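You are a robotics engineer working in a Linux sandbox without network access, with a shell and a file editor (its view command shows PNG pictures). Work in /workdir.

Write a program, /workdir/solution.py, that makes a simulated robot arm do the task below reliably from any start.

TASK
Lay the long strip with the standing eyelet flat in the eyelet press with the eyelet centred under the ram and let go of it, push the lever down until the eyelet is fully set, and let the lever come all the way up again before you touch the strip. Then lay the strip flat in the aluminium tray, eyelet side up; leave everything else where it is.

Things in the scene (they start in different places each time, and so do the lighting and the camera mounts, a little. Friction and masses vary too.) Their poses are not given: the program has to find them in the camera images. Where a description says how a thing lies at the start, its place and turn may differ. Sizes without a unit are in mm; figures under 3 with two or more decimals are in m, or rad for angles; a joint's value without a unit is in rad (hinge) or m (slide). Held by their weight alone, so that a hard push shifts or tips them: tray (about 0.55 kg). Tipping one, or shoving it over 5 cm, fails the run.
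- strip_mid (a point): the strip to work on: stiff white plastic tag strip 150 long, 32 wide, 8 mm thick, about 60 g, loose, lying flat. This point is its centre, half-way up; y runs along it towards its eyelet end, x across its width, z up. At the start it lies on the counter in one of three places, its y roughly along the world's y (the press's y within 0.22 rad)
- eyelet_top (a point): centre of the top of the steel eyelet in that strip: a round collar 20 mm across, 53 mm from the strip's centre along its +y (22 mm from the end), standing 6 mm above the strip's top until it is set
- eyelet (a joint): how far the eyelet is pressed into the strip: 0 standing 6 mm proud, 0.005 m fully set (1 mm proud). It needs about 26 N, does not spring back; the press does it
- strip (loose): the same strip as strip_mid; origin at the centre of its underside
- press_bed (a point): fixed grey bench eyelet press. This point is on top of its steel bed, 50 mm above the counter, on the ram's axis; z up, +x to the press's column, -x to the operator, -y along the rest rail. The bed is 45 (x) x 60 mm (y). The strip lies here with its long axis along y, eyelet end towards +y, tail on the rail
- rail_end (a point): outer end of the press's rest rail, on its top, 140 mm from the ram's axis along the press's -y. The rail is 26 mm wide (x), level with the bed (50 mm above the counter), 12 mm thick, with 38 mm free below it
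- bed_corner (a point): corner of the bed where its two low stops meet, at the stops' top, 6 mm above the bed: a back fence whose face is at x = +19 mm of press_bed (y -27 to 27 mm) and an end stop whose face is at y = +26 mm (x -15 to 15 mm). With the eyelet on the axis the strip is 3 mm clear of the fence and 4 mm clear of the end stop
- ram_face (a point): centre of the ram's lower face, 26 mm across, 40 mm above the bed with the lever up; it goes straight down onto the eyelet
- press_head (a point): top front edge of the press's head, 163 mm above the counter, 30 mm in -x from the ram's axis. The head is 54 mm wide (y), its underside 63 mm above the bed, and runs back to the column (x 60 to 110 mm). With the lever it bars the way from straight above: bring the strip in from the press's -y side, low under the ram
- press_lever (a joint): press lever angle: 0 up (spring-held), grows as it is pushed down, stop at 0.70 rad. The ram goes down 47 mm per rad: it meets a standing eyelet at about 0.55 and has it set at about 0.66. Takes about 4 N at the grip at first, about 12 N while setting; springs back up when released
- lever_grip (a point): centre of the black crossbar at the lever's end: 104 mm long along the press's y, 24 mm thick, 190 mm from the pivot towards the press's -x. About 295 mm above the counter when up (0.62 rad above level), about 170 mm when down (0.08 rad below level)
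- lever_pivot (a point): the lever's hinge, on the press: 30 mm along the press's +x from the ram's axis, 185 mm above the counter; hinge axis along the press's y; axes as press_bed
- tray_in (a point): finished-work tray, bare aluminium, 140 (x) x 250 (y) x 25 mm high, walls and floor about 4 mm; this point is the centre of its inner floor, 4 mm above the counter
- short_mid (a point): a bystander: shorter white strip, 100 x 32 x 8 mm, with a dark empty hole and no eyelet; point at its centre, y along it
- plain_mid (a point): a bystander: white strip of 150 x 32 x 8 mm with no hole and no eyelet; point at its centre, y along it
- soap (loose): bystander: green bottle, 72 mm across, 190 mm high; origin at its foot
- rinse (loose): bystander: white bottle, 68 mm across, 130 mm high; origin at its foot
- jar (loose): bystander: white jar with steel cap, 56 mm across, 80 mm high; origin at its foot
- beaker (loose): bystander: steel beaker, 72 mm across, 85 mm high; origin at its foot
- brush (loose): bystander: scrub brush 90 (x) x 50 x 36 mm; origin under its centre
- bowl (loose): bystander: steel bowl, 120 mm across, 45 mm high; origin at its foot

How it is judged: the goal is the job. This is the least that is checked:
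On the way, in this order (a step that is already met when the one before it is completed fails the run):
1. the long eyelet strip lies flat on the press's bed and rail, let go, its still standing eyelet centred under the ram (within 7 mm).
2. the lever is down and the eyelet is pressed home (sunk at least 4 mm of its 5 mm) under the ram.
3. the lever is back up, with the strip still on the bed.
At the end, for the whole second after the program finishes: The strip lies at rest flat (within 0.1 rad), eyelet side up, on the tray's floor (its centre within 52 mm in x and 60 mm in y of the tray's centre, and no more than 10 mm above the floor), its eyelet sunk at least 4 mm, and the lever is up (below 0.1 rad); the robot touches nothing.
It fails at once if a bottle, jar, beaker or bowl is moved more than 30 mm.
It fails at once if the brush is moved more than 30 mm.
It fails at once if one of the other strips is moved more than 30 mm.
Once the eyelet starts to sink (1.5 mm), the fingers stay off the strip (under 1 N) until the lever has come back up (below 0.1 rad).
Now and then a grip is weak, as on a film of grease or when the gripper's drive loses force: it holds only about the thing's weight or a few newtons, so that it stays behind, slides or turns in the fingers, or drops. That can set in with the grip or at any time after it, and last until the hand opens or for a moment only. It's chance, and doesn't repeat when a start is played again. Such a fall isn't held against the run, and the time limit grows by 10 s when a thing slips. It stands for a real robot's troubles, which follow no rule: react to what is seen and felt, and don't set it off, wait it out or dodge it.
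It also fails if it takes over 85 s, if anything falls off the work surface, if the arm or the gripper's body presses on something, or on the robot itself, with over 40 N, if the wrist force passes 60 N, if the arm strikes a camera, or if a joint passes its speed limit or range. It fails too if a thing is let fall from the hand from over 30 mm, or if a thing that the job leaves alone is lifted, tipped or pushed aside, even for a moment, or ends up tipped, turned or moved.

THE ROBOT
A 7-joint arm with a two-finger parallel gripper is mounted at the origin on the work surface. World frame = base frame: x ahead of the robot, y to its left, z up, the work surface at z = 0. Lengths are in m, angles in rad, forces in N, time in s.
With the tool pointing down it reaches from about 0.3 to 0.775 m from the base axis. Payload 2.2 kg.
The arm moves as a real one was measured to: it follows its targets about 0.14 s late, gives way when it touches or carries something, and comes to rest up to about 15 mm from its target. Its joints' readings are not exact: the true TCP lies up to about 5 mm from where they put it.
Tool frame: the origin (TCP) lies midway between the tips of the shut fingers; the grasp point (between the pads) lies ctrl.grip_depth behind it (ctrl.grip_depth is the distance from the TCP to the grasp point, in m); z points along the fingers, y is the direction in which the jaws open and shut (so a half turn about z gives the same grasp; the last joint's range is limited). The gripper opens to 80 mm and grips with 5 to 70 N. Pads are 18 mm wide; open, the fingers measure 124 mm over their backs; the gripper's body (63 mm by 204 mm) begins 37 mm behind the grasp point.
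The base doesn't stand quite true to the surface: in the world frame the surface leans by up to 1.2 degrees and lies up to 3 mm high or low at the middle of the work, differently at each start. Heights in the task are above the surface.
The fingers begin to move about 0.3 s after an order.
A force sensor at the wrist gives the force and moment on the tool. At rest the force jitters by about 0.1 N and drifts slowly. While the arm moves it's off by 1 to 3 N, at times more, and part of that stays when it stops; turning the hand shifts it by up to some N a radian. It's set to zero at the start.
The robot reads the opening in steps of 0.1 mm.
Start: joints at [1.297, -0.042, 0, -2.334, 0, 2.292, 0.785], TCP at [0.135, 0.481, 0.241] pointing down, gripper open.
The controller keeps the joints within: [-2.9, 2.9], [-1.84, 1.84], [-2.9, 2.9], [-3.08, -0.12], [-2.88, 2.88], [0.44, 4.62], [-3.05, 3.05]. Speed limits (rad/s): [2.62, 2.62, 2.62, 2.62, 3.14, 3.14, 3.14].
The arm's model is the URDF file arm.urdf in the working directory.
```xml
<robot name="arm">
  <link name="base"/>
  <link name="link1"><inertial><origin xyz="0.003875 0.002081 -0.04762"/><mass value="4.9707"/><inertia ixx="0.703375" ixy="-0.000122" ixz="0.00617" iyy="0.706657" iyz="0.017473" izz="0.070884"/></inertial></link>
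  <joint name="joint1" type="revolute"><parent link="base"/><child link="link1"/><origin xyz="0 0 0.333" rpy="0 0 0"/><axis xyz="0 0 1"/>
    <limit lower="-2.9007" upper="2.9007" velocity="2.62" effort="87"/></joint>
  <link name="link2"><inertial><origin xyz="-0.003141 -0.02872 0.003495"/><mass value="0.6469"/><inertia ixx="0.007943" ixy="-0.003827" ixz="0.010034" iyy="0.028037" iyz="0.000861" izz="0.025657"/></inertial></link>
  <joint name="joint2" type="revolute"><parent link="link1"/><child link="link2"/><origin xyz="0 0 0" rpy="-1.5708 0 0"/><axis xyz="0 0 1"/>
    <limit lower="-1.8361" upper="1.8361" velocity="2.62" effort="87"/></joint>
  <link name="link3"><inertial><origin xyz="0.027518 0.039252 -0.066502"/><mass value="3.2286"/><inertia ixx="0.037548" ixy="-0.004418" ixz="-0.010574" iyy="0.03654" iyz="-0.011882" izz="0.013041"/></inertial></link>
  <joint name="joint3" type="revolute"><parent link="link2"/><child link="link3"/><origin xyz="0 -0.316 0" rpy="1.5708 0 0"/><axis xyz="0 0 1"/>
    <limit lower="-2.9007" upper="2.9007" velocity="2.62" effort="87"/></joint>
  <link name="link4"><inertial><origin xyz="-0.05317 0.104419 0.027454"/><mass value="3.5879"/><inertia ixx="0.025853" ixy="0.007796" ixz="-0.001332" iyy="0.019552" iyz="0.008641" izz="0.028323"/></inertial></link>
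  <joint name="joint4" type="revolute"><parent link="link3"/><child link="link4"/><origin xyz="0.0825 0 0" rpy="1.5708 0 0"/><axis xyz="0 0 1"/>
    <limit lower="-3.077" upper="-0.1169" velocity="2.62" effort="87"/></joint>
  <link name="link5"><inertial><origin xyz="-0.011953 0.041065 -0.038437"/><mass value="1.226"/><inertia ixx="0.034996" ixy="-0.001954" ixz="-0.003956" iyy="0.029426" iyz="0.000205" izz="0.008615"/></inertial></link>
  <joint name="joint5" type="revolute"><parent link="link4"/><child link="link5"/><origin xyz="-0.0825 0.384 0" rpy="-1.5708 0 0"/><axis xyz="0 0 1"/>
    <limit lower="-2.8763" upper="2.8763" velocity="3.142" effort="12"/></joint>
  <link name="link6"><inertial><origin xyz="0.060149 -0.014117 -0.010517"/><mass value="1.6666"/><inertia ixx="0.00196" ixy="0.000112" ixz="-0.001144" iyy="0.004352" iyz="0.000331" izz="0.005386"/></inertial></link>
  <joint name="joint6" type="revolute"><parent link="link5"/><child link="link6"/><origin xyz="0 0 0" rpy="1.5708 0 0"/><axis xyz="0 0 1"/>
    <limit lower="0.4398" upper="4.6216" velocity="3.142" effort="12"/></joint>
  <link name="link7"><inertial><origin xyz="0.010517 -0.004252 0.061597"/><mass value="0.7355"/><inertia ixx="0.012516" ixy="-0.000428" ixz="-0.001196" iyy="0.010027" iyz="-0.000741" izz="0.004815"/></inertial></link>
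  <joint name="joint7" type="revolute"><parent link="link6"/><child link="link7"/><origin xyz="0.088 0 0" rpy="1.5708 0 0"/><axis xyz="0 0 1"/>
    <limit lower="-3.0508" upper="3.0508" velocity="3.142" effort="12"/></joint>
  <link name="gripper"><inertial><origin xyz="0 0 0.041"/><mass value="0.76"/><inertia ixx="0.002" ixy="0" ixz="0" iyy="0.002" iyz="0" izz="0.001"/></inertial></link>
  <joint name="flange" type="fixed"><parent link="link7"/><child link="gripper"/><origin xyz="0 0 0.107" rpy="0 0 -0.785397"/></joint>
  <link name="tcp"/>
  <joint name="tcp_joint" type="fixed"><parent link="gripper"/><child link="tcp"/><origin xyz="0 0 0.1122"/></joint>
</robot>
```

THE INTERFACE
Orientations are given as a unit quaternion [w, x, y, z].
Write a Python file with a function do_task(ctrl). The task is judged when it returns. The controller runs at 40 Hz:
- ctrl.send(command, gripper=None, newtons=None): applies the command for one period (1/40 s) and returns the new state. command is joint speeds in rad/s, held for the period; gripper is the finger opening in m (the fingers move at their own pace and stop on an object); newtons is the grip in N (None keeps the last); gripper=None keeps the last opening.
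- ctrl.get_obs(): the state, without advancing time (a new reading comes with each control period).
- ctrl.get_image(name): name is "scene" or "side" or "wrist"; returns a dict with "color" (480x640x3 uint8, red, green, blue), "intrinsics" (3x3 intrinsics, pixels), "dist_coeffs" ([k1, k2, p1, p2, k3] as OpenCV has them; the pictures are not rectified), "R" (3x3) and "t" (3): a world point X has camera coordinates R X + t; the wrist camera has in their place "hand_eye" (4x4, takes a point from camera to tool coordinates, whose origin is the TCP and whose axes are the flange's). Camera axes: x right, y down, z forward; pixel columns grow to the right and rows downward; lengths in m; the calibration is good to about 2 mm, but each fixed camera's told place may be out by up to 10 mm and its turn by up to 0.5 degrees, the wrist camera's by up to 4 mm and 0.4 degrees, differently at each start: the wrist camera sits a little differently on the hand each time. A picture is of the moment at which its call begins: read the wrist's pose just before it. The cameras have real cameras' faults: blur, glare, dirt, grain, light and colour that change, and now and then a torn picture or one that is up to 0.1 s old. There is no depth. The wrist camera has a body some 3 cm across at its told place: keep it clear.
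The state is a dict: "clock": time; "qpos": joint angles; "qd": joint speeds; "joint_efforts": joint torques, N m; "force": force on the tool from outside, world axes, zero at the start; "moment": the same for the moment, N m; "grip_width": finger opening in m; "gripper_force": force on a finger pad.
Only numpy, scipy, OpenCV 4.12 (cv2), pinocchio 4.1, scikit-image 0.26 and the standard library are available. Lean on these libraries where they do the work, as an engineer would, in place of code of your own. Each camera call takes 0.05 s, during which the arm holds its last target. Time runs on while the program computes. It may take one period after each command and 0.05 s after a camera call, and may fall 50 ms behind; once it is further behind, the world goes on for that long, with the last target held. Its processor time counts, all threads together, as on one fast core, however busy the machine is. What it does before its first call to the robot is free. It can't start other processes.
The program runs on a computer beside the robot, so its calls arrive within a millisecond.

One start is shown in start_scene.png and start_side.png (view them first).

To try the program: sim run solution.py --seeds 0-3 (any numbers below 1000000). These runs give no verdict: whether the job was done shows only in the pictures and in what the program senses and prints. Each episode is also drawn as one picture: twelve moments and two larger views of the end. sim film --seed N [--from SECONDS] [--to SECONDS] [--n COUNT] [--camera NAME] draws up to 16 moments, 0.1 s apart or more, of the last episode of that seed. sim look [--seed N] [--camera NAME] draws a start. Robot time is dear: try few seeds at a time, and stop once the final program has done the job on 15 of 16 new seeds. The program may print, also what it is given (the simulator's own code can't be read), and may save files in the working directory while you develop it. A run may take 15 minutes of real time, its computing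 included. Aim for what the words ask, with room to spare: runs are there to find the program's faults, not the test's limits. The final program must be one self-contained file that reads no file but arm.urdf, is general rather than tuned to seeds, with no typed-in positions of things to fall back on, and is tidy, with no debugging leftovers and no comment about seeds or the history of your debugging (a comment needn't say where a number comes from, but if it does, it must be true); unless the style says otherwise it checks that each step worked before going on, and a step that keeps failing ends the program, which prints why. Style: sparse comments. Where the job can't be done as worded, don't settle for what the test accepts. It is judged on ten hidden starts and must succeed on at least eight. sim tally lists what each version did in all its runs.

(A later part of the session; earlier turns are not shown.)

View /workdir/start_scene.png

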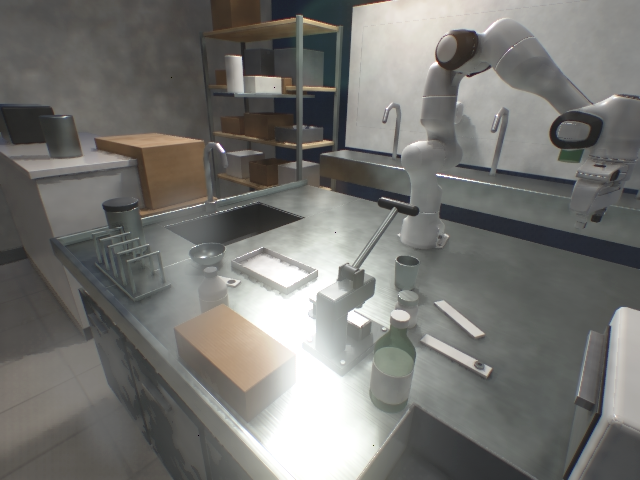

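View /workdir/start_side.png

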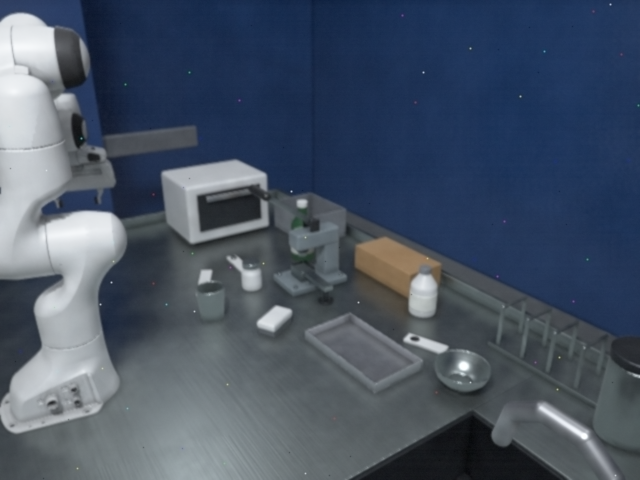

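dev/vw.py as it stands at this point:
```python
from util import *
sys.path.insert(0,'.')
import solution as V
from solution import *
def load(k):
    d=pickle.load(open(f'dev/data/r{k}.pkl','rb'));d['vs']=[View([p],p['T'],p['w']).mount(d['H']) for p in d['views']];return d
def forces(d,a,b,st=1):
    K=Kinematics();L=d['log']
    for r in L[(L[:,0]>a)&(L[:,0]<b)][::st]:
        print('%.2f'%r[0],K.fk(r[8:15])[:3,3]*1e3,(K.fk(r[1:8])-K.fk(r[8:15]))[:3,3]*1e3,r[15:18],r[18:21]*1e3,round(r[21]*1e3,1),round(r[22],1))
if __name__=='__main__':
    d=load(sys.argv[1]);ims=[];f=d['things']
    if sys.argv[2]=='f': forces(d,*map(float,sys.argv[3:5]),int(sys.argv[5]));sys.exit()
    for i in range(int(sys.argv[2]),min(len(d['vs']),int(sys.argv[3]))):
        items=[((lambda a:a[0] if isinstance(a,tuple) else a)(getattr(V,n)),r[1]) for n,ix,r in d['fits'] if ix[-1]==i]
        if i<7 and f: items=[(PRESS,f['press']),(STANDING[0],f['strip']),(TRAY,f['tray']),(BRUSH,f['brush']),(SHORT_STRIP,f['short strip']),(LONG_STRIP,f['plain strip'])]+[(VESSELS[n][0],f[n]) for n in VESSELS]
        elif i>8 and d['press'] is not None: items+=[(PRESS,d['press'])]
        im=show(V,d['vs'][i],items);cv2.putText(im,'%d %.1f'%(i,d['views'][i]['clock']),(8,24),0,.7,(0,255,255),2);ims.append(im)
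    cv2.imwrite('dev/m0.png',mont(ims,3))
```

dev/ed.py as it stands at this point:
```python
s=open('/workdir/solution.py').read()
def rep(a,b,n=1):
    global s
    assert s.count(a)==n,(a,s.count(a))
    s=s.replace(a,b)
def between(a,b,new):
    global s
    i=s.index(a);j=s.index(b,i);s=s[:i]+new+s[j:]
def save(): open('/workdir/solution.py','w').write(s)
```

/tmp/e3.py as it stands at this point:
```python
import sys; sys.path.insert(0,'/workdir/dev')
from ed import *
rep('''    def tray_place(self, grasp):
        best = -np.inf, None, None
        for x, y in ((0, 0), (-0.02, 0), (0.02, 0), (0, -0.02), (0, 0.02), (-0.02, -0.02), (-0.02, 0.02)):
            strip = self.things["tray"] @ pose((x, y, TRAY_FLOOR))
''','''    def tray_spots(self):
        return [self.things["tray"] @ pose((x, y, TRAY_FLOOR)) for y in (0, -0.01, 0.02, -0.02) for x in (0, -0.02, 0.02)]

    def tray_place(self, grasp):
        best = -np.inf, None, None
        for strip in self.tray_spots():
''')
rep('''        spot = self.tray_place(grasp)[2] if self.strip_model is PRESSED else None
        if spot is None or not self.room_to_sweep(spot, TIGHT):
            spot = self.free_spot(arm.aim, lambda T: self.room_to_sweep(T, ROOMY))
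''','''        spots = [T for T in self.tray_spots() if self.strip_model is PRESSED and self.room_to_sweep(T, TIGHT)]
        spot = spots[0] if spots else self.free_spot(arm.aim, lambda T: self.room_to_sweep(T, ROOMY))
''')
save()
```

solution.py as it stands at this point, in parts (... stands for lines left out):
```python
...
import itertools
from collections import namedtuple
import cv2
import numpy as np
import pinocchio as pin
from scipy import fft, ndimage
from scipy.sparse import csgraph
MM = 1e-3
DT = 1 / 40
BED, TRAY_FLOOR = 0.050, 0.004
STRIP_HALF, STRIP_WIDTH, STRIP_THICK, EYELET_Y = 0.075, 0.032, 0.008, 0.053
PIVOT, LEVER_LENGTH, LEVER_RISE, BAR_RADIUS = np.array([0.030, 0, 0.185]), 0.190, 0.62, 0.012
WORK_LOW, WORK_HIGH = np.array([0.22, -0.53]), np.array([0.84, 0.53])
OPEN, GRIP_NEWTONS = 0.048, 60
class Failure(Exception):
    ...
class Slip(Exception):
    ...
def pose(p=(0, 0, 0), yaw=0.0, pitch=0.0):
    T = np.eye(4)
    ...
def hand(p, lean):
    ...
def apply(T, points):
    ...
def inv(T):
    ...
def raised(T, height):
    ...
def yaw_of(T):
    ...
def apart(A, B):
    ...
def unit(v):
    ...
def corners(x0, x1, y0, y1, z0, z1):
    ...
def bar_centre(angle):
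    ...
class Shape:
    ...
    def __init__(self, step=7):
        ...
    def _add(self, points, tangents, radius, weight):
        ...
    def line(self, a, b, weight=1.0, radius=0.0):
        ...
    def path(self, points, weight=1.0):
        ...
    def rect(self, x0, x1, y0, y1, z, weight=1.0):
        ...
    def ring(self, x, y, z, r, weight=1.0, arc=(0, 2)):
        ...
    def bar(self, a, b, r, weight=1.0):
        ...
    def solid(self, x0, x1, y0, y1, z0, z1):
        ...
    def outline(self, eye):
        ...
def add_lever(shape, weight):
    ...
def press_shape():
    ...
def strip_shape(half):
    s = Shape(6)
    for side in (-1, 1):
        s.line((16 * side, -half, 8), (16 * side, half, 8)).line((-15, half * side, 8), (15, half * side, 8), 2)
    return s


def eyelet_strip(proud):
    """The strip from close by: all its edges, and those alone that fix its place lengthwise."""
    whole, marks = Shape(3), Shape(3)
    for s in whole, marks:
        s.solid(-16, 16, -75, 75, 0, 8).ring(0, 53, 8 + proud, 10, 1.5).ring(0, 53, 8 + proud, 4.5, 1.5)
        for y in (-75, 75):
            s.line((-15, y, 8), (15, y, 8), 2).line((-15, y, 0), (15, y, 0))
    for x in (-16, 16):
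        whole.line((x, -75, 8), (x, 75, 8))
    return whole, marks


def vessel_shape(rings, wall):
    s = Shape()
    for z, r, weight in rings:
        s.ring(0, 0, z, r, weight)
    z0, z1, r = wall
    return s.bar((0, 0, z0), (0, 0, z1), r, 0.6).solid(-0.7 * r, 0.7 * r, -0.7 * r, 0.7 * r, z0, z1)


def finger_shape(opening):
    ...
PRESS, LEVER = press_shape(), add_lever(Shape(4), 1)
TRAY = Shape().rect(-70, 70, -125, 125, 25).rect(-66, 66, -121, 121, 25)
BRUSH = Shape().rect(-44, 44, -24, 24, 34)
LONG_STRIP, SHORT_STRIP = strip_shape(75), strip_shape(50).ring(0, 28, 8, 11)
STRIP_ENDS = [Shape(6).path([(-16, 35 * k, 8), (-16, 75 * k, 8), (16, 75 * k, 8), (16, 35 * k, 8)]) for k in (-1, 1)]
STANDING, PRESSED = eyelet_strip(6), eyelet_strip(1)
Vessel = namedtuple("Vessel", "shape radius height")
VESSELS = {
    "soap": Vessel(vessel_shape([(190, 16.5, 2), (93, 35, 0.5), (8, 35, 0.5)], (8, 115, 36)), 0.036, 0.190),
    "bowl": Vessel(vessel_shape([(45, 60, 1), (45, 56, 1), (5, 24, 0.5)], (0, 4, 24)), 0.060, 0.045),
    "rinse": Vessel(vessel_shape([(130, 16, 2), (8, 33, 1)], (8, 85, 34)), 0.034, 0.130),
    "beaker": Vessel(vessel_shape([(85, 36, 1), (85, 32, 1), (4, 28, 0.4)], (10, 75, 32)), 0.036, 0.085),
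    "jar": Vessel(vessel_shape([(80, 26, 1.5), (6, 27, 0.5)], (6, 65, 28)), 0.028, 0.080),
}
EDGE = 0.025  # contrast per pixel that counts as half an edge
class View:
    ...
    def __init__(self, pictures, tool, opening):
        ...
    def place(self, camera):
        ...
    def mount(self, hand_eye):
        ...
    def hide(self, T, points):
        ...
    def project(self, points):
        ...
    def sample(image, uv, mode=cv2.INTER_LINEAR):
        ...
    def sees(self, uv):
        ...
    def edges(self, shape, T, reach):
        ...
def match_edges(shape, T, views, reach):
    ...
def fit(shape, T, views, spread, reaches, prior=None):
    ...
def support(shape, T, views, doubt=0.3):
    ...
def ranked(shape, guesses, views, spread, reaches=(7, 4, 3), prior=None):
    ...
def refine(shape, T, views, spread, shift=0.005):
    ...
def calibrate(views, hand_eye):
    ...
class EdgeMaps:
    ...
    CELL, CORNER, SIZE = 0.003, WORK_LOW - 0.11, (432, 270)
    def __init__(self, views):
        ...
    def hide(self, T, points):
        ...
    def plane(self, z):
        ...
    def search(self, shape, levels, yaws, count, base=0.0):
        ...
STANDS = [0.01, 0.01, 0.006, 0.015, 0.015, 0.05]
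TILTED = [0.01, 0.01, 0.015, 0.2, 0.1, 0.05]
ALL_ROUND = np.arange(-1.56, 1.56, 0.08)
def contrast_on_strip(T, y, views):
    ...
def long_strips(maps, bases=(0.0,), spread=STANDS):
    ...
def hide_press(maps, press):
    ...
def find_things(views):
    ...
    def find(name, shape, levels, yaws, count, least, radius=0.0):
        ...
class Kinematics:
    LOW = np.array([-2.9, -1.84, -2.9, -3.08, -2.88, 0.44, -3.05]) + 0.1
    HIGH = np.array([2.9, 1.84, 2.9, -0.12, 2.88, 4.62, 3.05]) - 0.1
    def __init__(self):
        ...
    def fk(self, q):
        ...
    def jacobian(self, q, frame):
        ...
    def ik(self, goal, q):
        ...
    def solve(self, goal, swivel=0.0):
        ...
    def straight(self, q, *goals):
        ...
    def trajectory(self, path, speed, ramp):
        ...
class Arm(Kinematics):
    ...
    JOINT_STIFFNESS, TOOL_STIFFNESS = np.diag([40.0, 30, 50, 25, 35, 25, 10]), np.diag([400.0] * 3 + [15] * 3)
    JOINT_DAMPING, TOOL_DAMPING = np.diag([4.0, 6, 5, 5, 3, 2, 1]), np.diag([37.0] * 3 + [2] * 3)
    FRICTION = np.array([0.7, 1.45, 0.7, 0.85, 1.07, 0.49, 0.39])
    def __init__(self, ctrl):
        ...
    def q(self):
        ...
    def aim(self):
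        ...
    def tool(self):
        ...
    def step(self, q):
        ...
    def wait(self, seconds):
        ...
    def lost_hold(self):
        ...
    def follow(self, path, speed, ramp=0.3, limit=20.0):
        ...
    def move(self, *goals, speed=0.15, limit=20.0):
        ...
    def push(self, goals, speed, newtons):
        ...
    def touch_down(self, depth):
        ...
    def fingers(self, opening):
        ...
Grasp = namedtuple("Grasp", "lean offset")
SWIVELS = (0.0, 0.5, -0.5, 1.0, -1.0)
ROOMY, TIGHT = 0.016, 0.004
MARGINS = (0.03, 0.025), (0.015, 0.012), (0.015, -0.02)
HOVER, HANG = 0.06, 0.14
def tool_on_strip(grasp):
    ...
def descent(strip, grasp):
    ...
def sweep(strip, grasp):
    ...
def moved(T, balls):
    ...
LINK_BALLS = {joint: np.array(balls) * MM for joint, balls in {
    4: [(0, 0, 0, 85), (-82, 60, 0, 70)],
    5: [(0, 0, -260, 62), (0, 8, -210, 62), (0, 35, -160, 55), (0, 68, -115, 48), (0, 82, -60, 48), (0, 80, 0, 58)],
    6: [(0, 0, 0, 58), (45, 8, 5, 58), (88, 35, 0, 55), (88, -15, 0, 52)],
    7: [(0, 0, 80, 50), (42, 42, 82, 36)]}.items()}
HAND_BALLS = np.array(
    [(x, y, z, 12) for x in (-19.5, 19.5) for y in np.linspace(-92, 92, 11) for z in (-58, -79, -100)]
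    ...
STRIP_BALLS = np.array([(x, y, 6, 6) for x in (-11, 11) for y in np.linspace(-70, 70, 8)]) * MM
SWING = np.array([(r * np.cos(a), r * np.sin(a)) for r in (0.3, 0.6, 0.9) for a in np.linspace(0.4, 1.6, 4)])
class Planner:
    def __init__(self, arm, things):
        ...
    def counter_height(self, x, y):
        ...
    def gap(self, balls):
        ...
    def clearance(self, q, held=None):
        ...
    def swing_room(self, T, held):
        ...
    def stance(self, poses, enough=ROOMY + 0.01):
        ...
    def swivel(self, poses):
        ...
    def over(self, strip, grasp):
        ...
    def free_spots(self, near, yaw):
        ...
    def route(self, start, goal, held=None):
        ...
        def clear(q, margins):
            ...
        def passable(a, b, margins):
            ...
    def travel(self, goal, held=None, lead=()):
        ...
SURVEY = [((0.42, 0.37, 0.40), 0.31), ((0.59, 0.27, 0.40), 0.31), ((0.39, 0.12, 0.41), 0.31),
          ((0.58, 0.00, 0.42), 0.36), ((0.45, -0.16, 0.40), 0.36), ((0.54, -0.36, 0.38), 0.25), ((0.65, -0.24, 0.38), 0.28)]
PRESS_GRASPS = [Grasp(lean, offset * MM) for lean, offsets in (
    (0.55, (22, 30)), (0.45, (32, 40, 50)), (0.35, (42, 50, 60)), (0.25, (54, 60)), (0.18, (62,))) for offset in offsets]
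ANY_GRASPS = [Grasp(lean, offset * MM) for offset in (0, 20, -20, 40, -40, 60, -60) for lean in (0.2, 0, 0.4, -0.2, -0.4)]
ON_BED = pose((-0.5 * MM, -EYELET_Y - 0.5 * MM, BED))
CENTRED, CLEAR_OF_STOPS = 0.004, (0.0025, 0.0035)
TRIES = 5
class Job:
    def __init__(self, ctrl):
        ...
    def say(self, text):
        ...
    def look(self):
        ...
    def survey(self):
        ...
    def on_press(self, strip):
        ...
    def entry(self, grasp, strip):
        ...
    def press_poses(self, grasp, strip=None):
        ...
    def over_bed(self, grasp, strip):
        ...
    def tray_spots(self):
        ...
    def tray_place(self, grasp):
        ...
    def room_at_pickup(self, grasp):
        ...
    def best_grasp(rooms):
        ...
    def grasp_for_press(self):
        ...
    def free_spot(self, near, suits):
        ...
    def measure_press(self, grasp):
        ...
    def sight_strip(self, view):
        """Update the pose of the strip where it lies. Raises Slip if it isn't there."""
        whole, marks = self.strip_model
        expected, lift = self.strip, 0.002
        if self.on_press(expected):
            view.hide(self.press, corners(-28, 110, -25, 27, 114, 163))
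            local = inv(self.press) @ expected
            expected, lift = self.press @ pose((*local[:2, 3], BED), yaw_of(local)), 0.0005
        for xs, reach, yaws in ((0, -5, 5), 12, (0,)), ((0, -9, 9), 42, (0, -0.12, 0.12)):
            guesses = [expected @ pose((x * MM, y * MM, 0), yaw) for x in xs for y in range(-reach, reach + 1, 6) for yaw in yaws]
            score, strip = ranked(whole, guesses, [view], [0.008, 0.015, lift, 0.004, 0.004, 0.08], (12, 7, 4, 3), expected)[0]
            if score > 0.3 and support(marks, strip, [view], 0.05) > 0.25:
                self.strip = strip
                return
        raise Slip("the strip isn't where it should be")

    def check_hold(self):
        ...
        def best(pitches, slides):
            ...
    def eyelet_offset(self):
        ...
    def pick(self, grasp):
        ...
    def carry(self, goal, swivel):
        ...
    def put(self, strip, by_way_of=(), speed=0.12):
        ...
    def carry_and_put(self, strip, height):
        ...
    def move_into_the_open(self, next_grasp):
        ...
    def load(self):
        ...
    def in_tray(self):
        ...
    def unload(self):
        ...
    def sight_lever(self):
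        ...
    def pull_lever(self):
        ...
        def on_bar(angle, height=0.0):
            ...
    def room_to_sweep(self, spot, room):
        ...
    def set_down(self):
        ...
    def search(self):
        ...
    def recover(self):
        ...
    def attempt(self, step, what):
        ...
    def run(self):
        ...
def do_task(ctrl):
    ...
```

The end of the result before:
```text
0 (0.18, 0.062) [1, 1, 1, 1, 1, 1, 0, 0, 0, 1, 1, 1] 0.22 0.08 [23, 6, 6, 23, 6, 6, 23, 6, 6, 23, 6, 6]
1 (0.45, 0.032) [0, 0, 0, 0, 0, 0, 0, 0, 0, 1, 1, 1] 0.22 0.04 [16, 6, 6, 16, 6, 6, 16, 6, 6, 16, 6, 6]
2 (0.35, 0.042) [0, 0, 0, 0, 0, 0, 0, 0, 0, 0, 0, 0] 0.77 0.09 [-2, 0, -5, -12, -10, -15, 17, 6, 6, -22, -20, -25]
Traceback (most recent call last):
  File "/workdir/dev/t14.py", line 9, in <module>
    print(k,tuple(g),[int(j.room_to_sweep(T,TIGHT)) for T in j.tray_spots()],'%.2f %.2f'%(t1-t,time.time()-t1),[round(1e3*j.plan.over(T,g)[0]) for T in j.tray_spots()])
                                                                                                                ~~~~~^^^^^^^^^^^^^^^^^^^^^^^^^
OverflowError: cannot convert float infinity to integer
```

```bash
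cd /workdir && cat > dev/t15.py <<'P'
from vw import *
for k in range(11):
    d=load(k);out={}
    for n,ix,(sc,T) in d['fits']:
        if n not in('STANDING','PRESSED'):continue
        v=d['vs'][ix[0]]
        if abs(v.opening-.032)<.003:continue
        z=14 if n=='STANDING' else 9
        e=lambda y:support(Shape(3).ring(0,y,z,10).ring(0,y,z,4.5),T,[v],.05)
        c=[contrast_on_strip(T,y,[v]) for y in (EYELET_Y,0.02,-.02)]
        out[ix[0]]='%s%d z%d: %.2f/%.2f %.1f |'%(n[0],ix[0],T[2,3]*1e3,e(53),max(e(20),e(-53)),c[0]/(max(c[1:])+.005))
    print(k,*out.values())
P
python3 dev/t15.py
```

```text
0 S8 z0: 0.61/0.00 0.0 | S12 z51: 0.00/0.01 0.0 | P15 z51: 0.00/0.02 0.0 | P18 z3: 0.44/0.00 0.0 |
1 S8 z-1: 0.53/0.14 2.4 | S11 z-1: 0.63/0.23 11.4 | S15 z49: 0.57/0.06 7.0 | P18 z49: 0.61/0.02 5.6 | P21 z3: 0.64/0.01 9.2 |
2 S8 z4: 0.40/0.07 2.9 | S11 z4: 0.65/0.00 11.4 | S15 z49: 0.38/0.01 3.7 | P18 z49: 0.29/0.01 0.0 | P21 z-3: 0.45/0.00 5.9 |
3 S8 z-4: 0.59/0.03 9.4 | S11 z-4: 0.59/0.08 10.6 | S15 z49: 0.39/0.01 4.9 | P18 z49: 0.46/0.01 0.0 | P21 z-1: 0.58/0.00 9.4 |
4 S8 z1: 0.48/0.00 5.3 | S12 z53: 0.38/0.01 5.5 |
5 S8 z3: 0.58/0.05 8.1 | S11 z2: 0.67/0.02 16.2 | S15 z48: 0.58/0.15 2.7 | P18 z48: 0.60/0.10 2.4 | P21 z-3: 0.58/0.01 10.6 |
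6 S8 z2: 0.51/0.02 6.3 | S11 z4: 0.42/0.03 5.5 | S15 z51: 0.44/0.01 5.4 | P18 z51: 0.51/0.01 0.0 | P20 z6: 0.58/0.01 6.5 |
7 S8 z4: 0.57/0.01 3.6 | S11 z3: 0.61/0.03 8.8 | S15 z51: 0.46/0.02 4.0 | P18 z51: 0.59/0.04 4.4 | P21 z0: 0.72/0.02 9.4 |
8 S8 z0: 0.41/0.00 6.4 | S11 z0: 0.48/0.01 7.2 | S15 z49: 0.53/0.00 4.5 | P18 z49: 0.64/0.01 4.5 | P21 z3: 0.71/0.00 4.4 |
9 S8 z0: 0.32/0.00 8.7 | S10 z9: 0.27/0.00 6.5 | S14 z47: 0.31/0.02 3.4 | P17 z47: 0.46/0.04 3.2 |
10 S8 z3: 0.63/0.10 9.9 |
```

```bash
cd /workdir && cat > /tmp/e4.py <<'P'
import sys; sys.path.insert(0,'/workdir/dev')
from ed import *
between('def eyelet_strip(proud):','def vessel_shape','''def eyelet_strip(proud):
    """The strip from close by: all its edges, those that fix its place lengthwise, and the eyelet's alone."""
    whole, marks, eyelet = Shape(3), Shape(3), Shape(3)
    for s in whole, marks, eyelet:
        s.solid(-16, 16, -75, 75, 0, 8).ring(0, 53, 8 + proud, 10, 1.5).ring(0, 53, 8 + proud, 4.5, 1.5)
    for s, y in itertools.product((whole, marks), (-75, 75)):
        s.line((-15, y, 8), (15, y, 8), 2).line((-15, y, 0), (15, y, 0))
    for x in (-16, 16):
        whole.line((x, -75, 8), (x, 75, 8))
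    return whole, marks, eyelet


''')
rep('''        """Update the pose of the strip where it lies. Raises Slip if it isn't there."""
        whole, marks = self.strip_model
''','''        """Update the pose of the strip where it lies. Raises Slip if it isn't there, eyelet side up."""
        whole, marks, eyelet = self.strip_model
''')
rep('(0, -0.12, 0.12)):','(0, -0.13, 0.13, -0.26, 0.26)):')
rep('''            if score > 0.3 and support(marks, strip, [view], 0.05) > 0.25:
''','''            in_plain_view = not self.on_press(strip) and view.sees(view.project(apply(strip, eyelet.rows[:, :3]))[0]).all()
            blank = in_plain_view and support(eyelet, strip, [view], 0.05) < 0.1
            if score > 0.3 and support(marks, strip, [view], 0.05) > 0.25 and not blank:
''')
save()
P
python3 /tmp/e4.py; python3 - <<'P'
import ast,re,collections
src=open('/workdir/solution.py').read();t=ast.parse(src)
names=collections.Counter(re.findall(r'[A-Za-z_]\w*',src))
defs=set()
for n in ast.walk(t):
    if isinstance(n,(ast.FunctionDef,ast.ClassDef)):defs.add(n.name)
    if isinstance(n,ast.Name) and isinstance(n.ctx,ast.Store):defs.add(n.id)
    if isinstance(n,ast.Attribute) and isinstance(n.ctx,ast.Store):defs.add(n.attr)
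print([d for d in defs if names[d]<2]); print(max(map(len,src.splitlines())), [i+1 for i,l in enumerate(src.splitlines()) if len(l)>128])
P
python3 dev/t9.py solution | cut -c1-60 | head -3; sim run solution.py --seeds 100-103
```

```text
['do_task']
132 [435, 686, 777, 955, 970, 1124]
0 (0.18, 0.062) True True cpu 0.09 T 1.5 v 0.35 zmax 171 swi
1 (0.55, 0.022) False False cpu 0.20 T 2.3 v 0.42 zmax 353 s
2 (0.55, 0.022) False False cpu 0.23 T 2.5 v 0.42 zmax 361 s
seed 100: ran (39.94 s, 5.12 s of it while the program computed)
  peaks (forces smoothed over 0.04 s; joint_speed as a share of its limit): {'wrist_N': 8.13, 'joint_speed': 0.54}
  printed:
      8.2 s  found the press at [0.632 0.055], the strip at [ 0.646 -0.305] and the tray at [ 0.451 -0.284]
     14.0 s  no room to take the strip as the press needs it; moving it to [ 0.67  -0.275]
     20.7 s  the strip has moved in the fingers
     29.4 s  the strip left the fingers
     34.4 s  the strip isn't where it should be
     38.1 s  found the strip at [ 0.687 -0.287 -0.002]
     38.1 s  no room to take the strip as the press needs it; moving it to [ 0.67  -0.275]
     38.1 s  stopped: no room for the hand at the strip
seed 101: ran (12.31 s, 2.76 s of it while the program computed)
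  peaks (forces smoothed over 0.04 s; joint_speed as a share of its limit): {'wrist_N': 4.1, 'joint_speed': 0.54}
  printed:
      8.2 s  found the press at [ 0.653 -0.061], the strip at [ 0.565 -0.234] and the tray at [ 0.436 -0.336]
      8.2 s  stopped: no room for the hand at the press
seed 102: ran (51.5 s, 4.42 s of it while the program computed)
  peaks (forces smoothed over 0.04 s; joint_speed as a share of its limit): {'wrist_N': 26.2, 'joint_speed': 0.54}
  printed:
      8.2 s  found the press at [0.634 0.149], the strip at [ 0.605 -0.239] and the tray at [ 0.35  -0.316]
     25.7 s  strip on the bed, eyelet [-0.3 -0.9] mm from the ram's axis
     35.6 s  lever pushed to 0.660 rad with 25 N
     43.4 s  the strip has moved in the fingers
     50.1 s  strip at [ -1. -18.] mm from the tray's centre
     50.1 s  done
seed 103: ran (69.78 s, 5.11 s of it while the program computed)
  peaks (forces smoothed over 0.04 s; joint_speed as a share of its limit): {'wrist_N': 26.75, 'joint_speed': 0.54}
  printed:
      8.2 s  found the press at [0.6   0.023], the strip at [ 0.514 -0.229] and the tray at [ 0.368 -0.241]
     22.0 s  the strip has moved in the fingers
     41.8 s  strip on the bed, eyelet [-0.8 -0.1] mm from the ram's axis
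     51.8 s  lever pushed to 0.668 rad with 24 N
     56.7 s  the strip left the fingers
     68.4 s  strip at [-1. -0.] mm from the tray's centre
     68.4 s  done
seed 100 drawn, picture: /workdir/pics/film_38_100.png
seed 101 drawn, picture: /workdir/pics/film_38_101.png
seed 102 drawn, picture: /workdir/pics/film_38_102.png
seed 103 drawn, picture: /workdir/pics/film_38_103.png
4 run
```

View /workdir/pics/film_38_100.png

View /workdir/pics/film_38_101.png

```bash
cd /workdir && sim tally | tail -3
```

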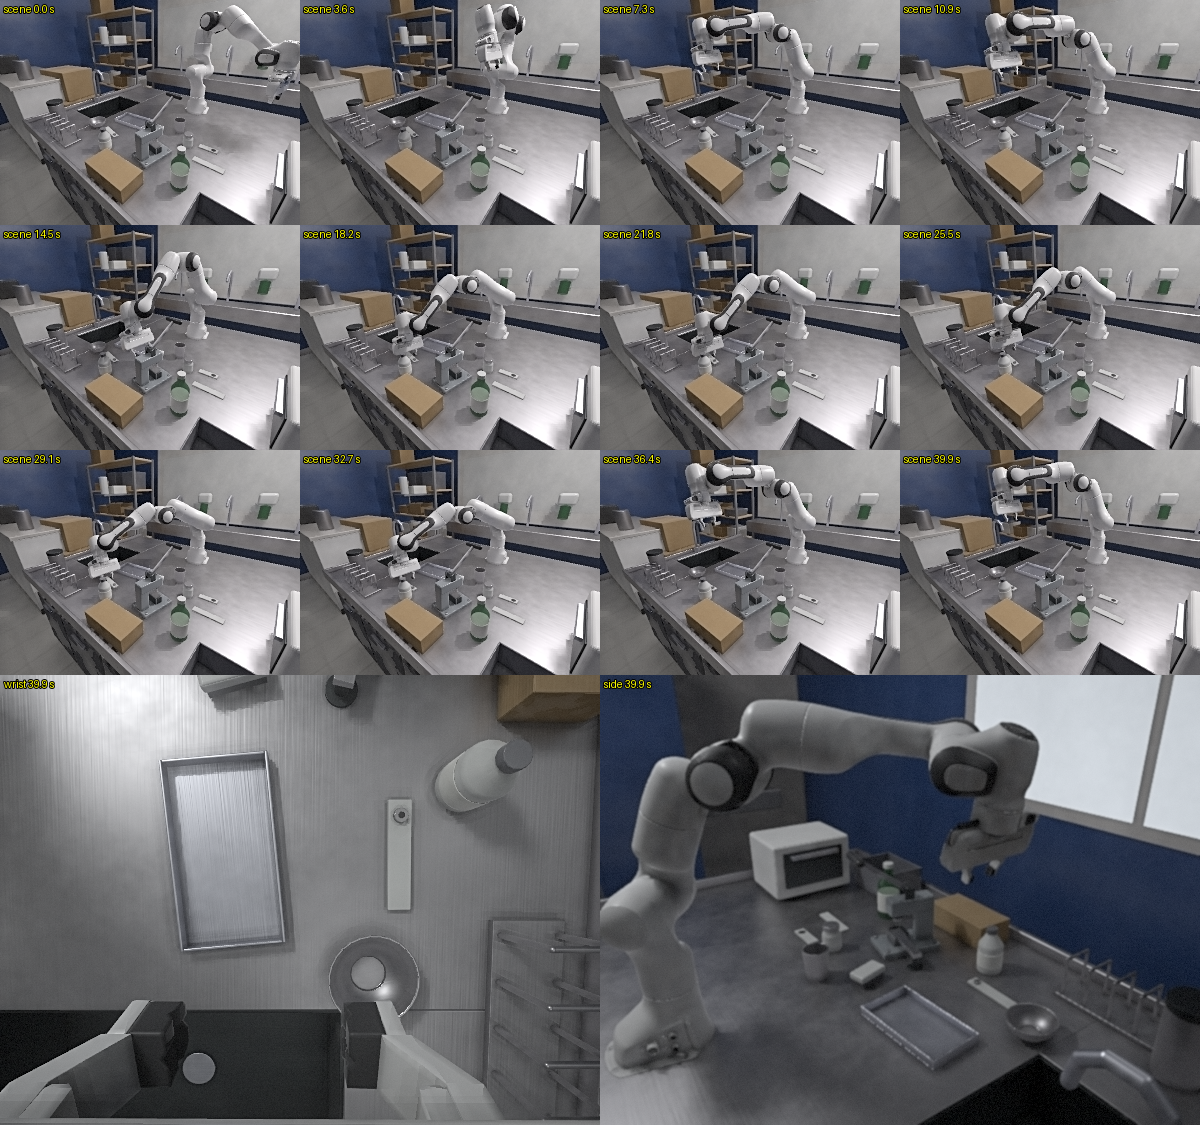

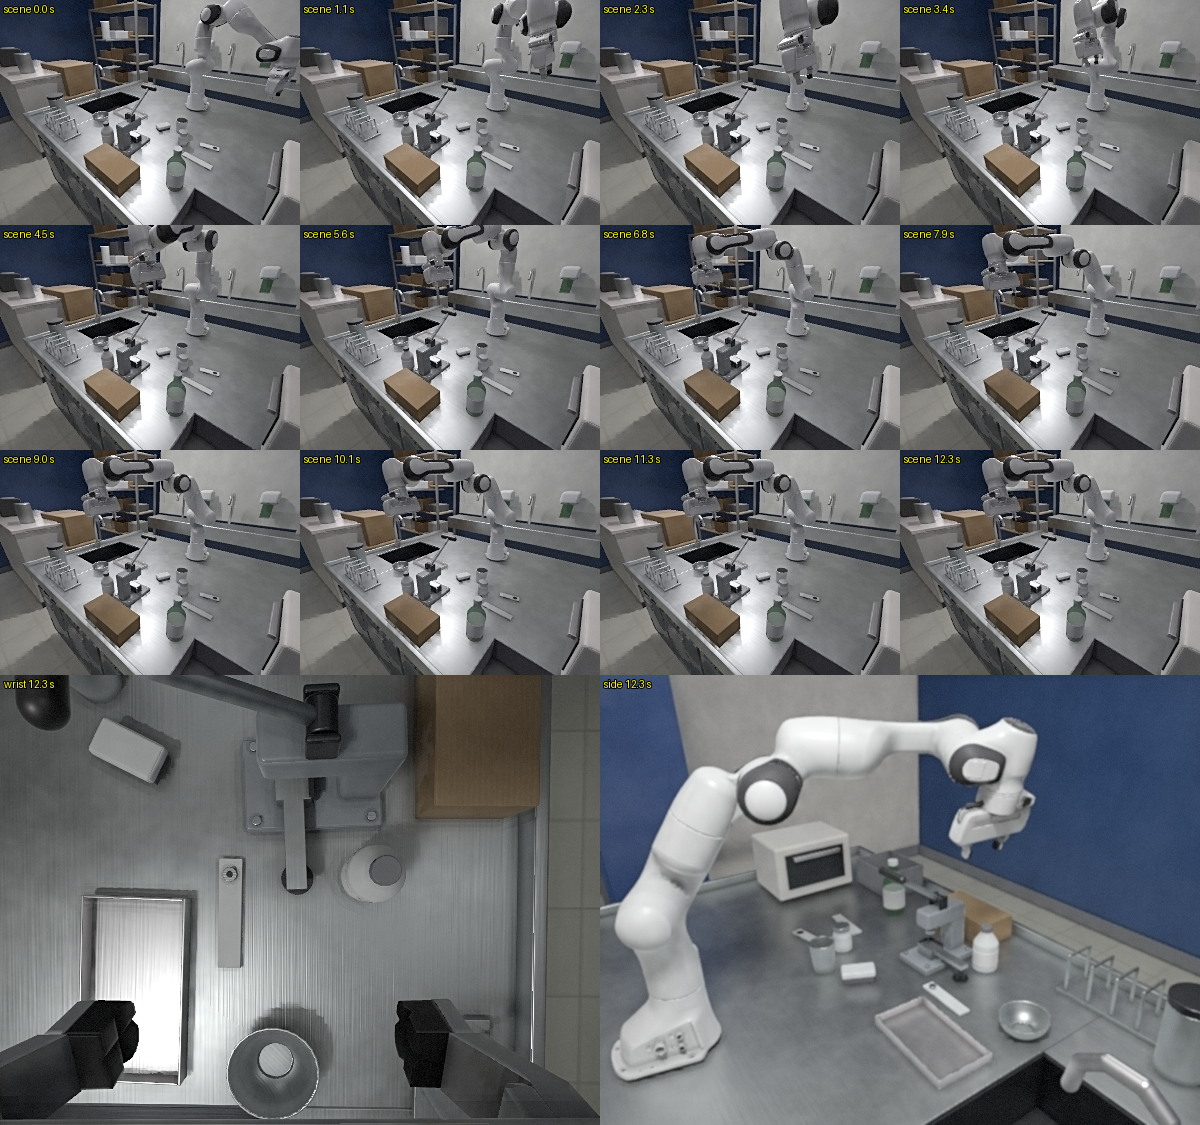

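```text
version 11, dev/try.py: 1 runs, on seeds 9; peak wrist force 26 N, highest fall 63 mm, largest shift of a thing to be left alone 0 mm
version 12, dev/try.py: 1 runs, on seeds 10; peak wrist force 6 N, highest fall 220 mm, largest shift of a thing to be left alone 0 mm
version 13, solution.py as it stands: 4 runs, on seeds 100-103; peak wrist force 27 N, highest fall 10 mm, largest shift of a thing to be left alone 0 mm
```

```bash
cd /workdir && sim film --seed 100 --from 18 --to 33 --n 16 --camera wrist; sim film --seed 103 --from 53.5 --to 68.5 --n 16 --camera wrist; sim film --seed 103 --from 17 --to 24.5 --n 16 --camera side; sim film --seed 102 --from 38 --to 49.3 --n 16 --camera side
```

```text
picture: /workdir/pics/part_7_100.png
picture: /workdir/pics/part_8_103.png
picture: /workdir/pics/part_9_103.png
picture: /workdir/pics/part_10_102.png
```

View /workdir/pics/part_7_100.png

View /workdir/pics/part_8_103.png

View /workdir/pics/part_9_103.png

View /workdir/pics/part_10_102.png

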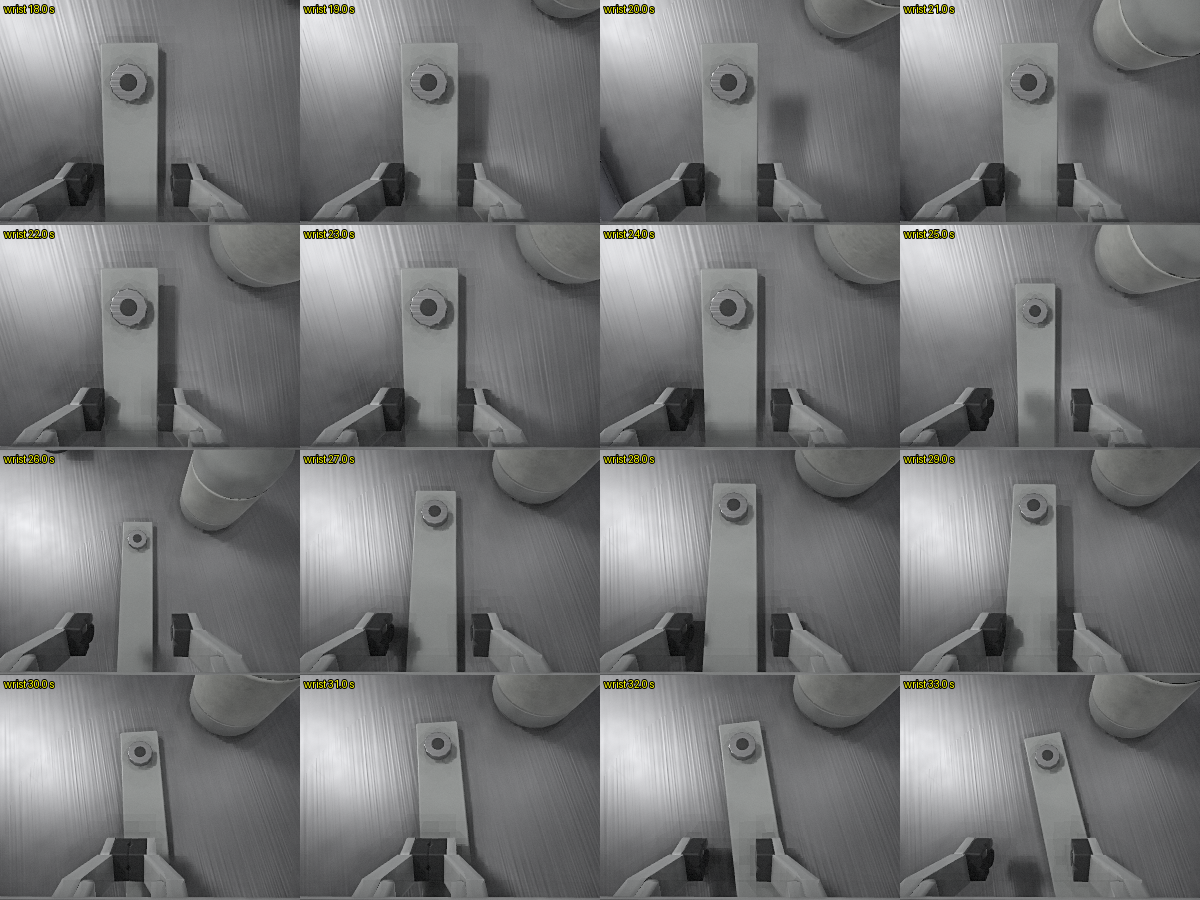

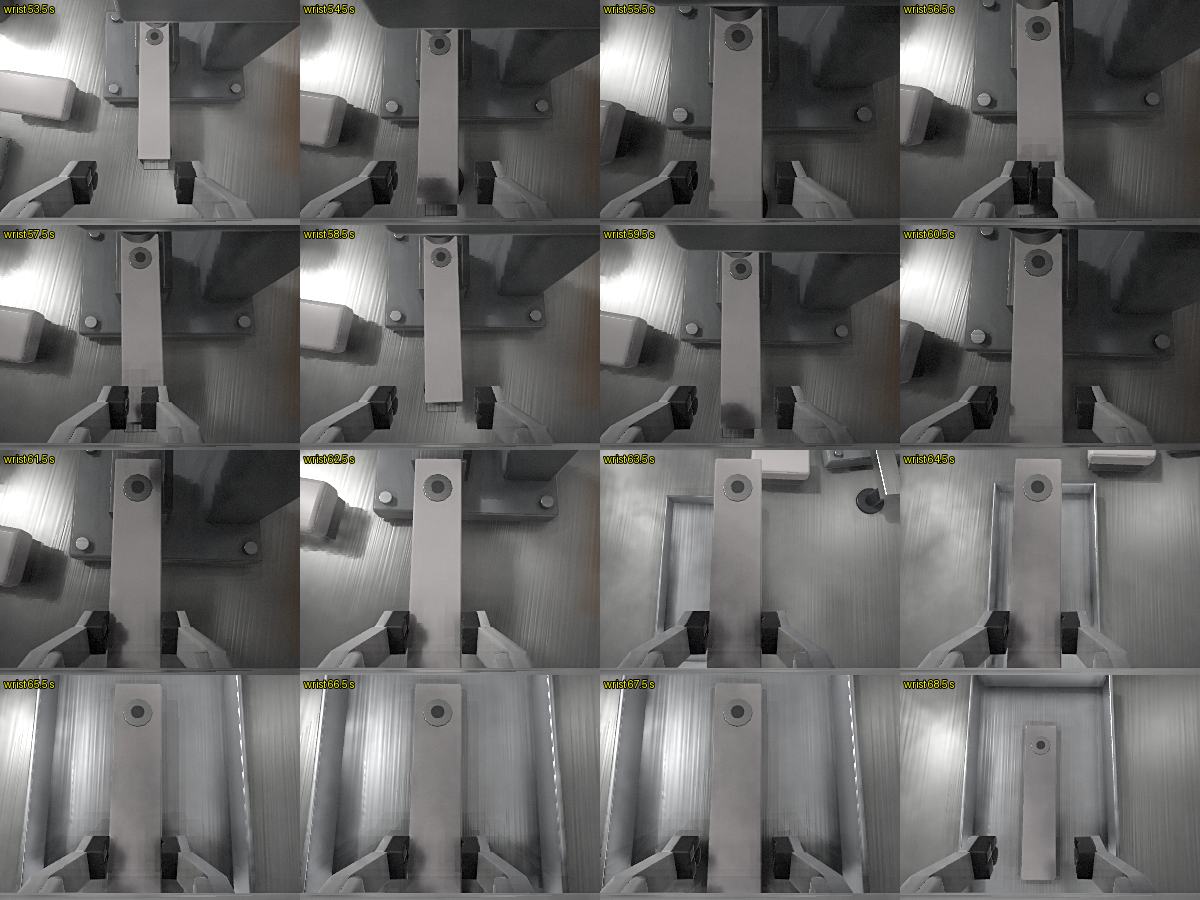

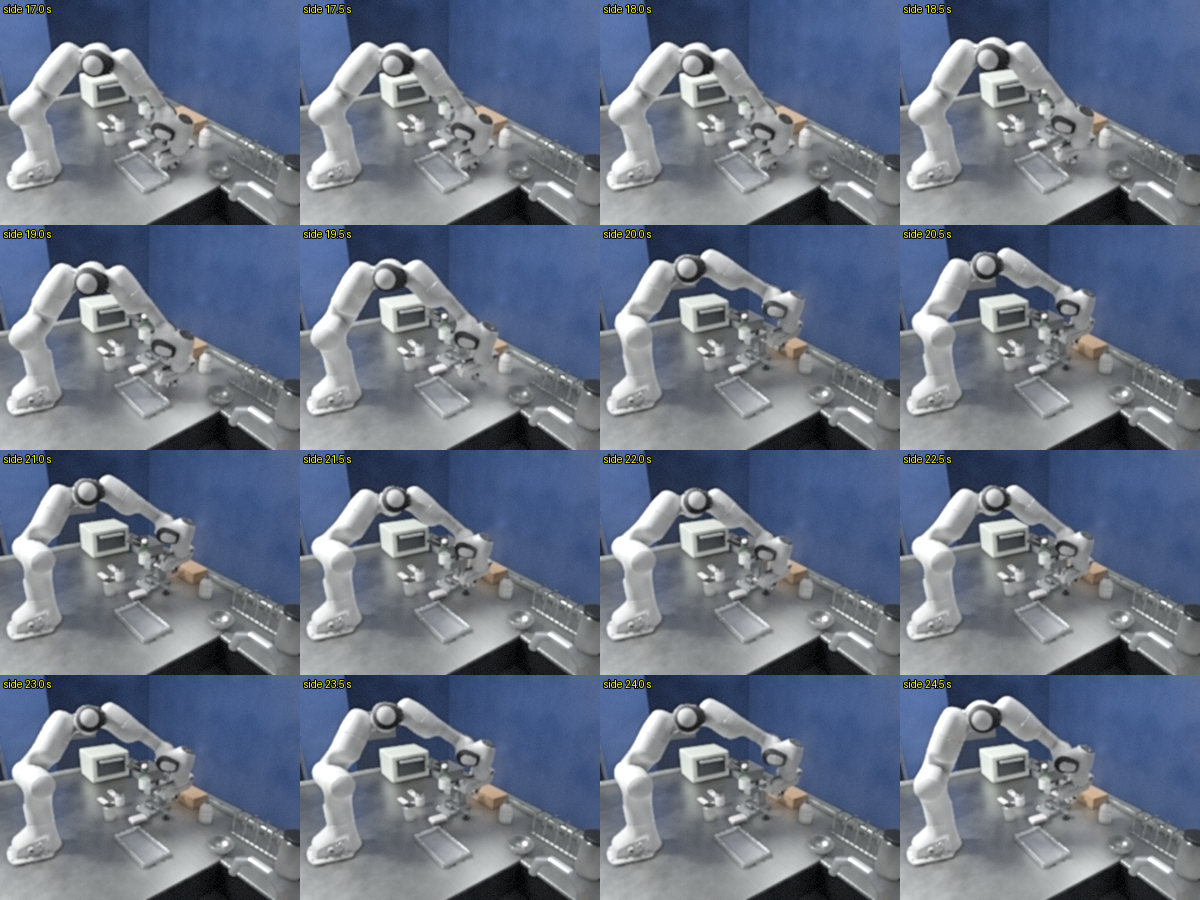

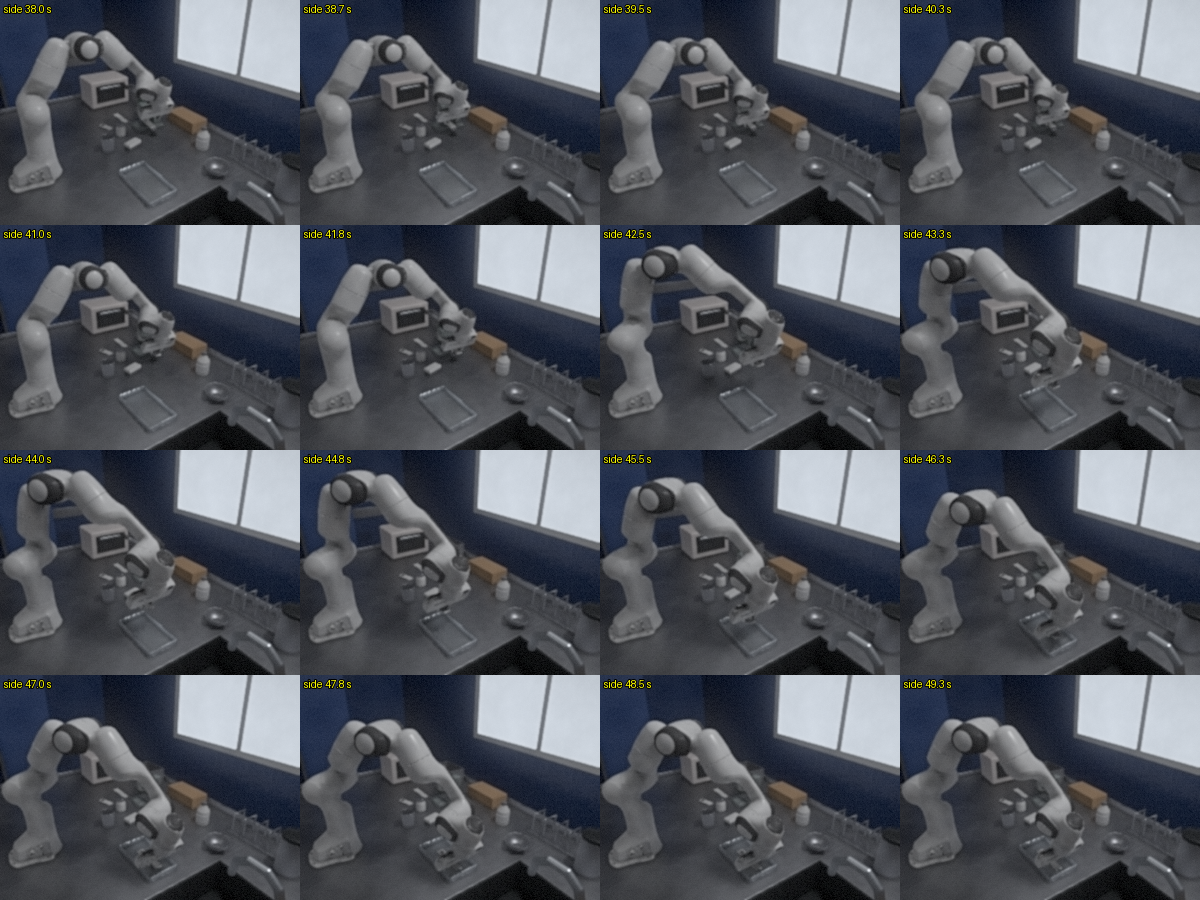

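```bash
cd /workdir && sim film --seed 103 --from 18.5 --to 23 --n 8 --camera wrist; sim film --seed 102 --from 40.5 --to 44.5 --n 8 --camera wrist; python3 -c "
import cv2,numpy as np
a,b=cv2.imread('pics/part_11_103.png'),cv2.imread('pics/part_12_102.png');print(a.shape,b.shape);cv2.imwrite('dev/m1.png',np.vstack([a,b]))"
```

View /workdir/dev/m1.png

```text
picture: /workdir/pics/part_11_103.png
picture: /workdir/pics/part_12_102.png
(900, 1200, 3) (900, 1200, 3)
```

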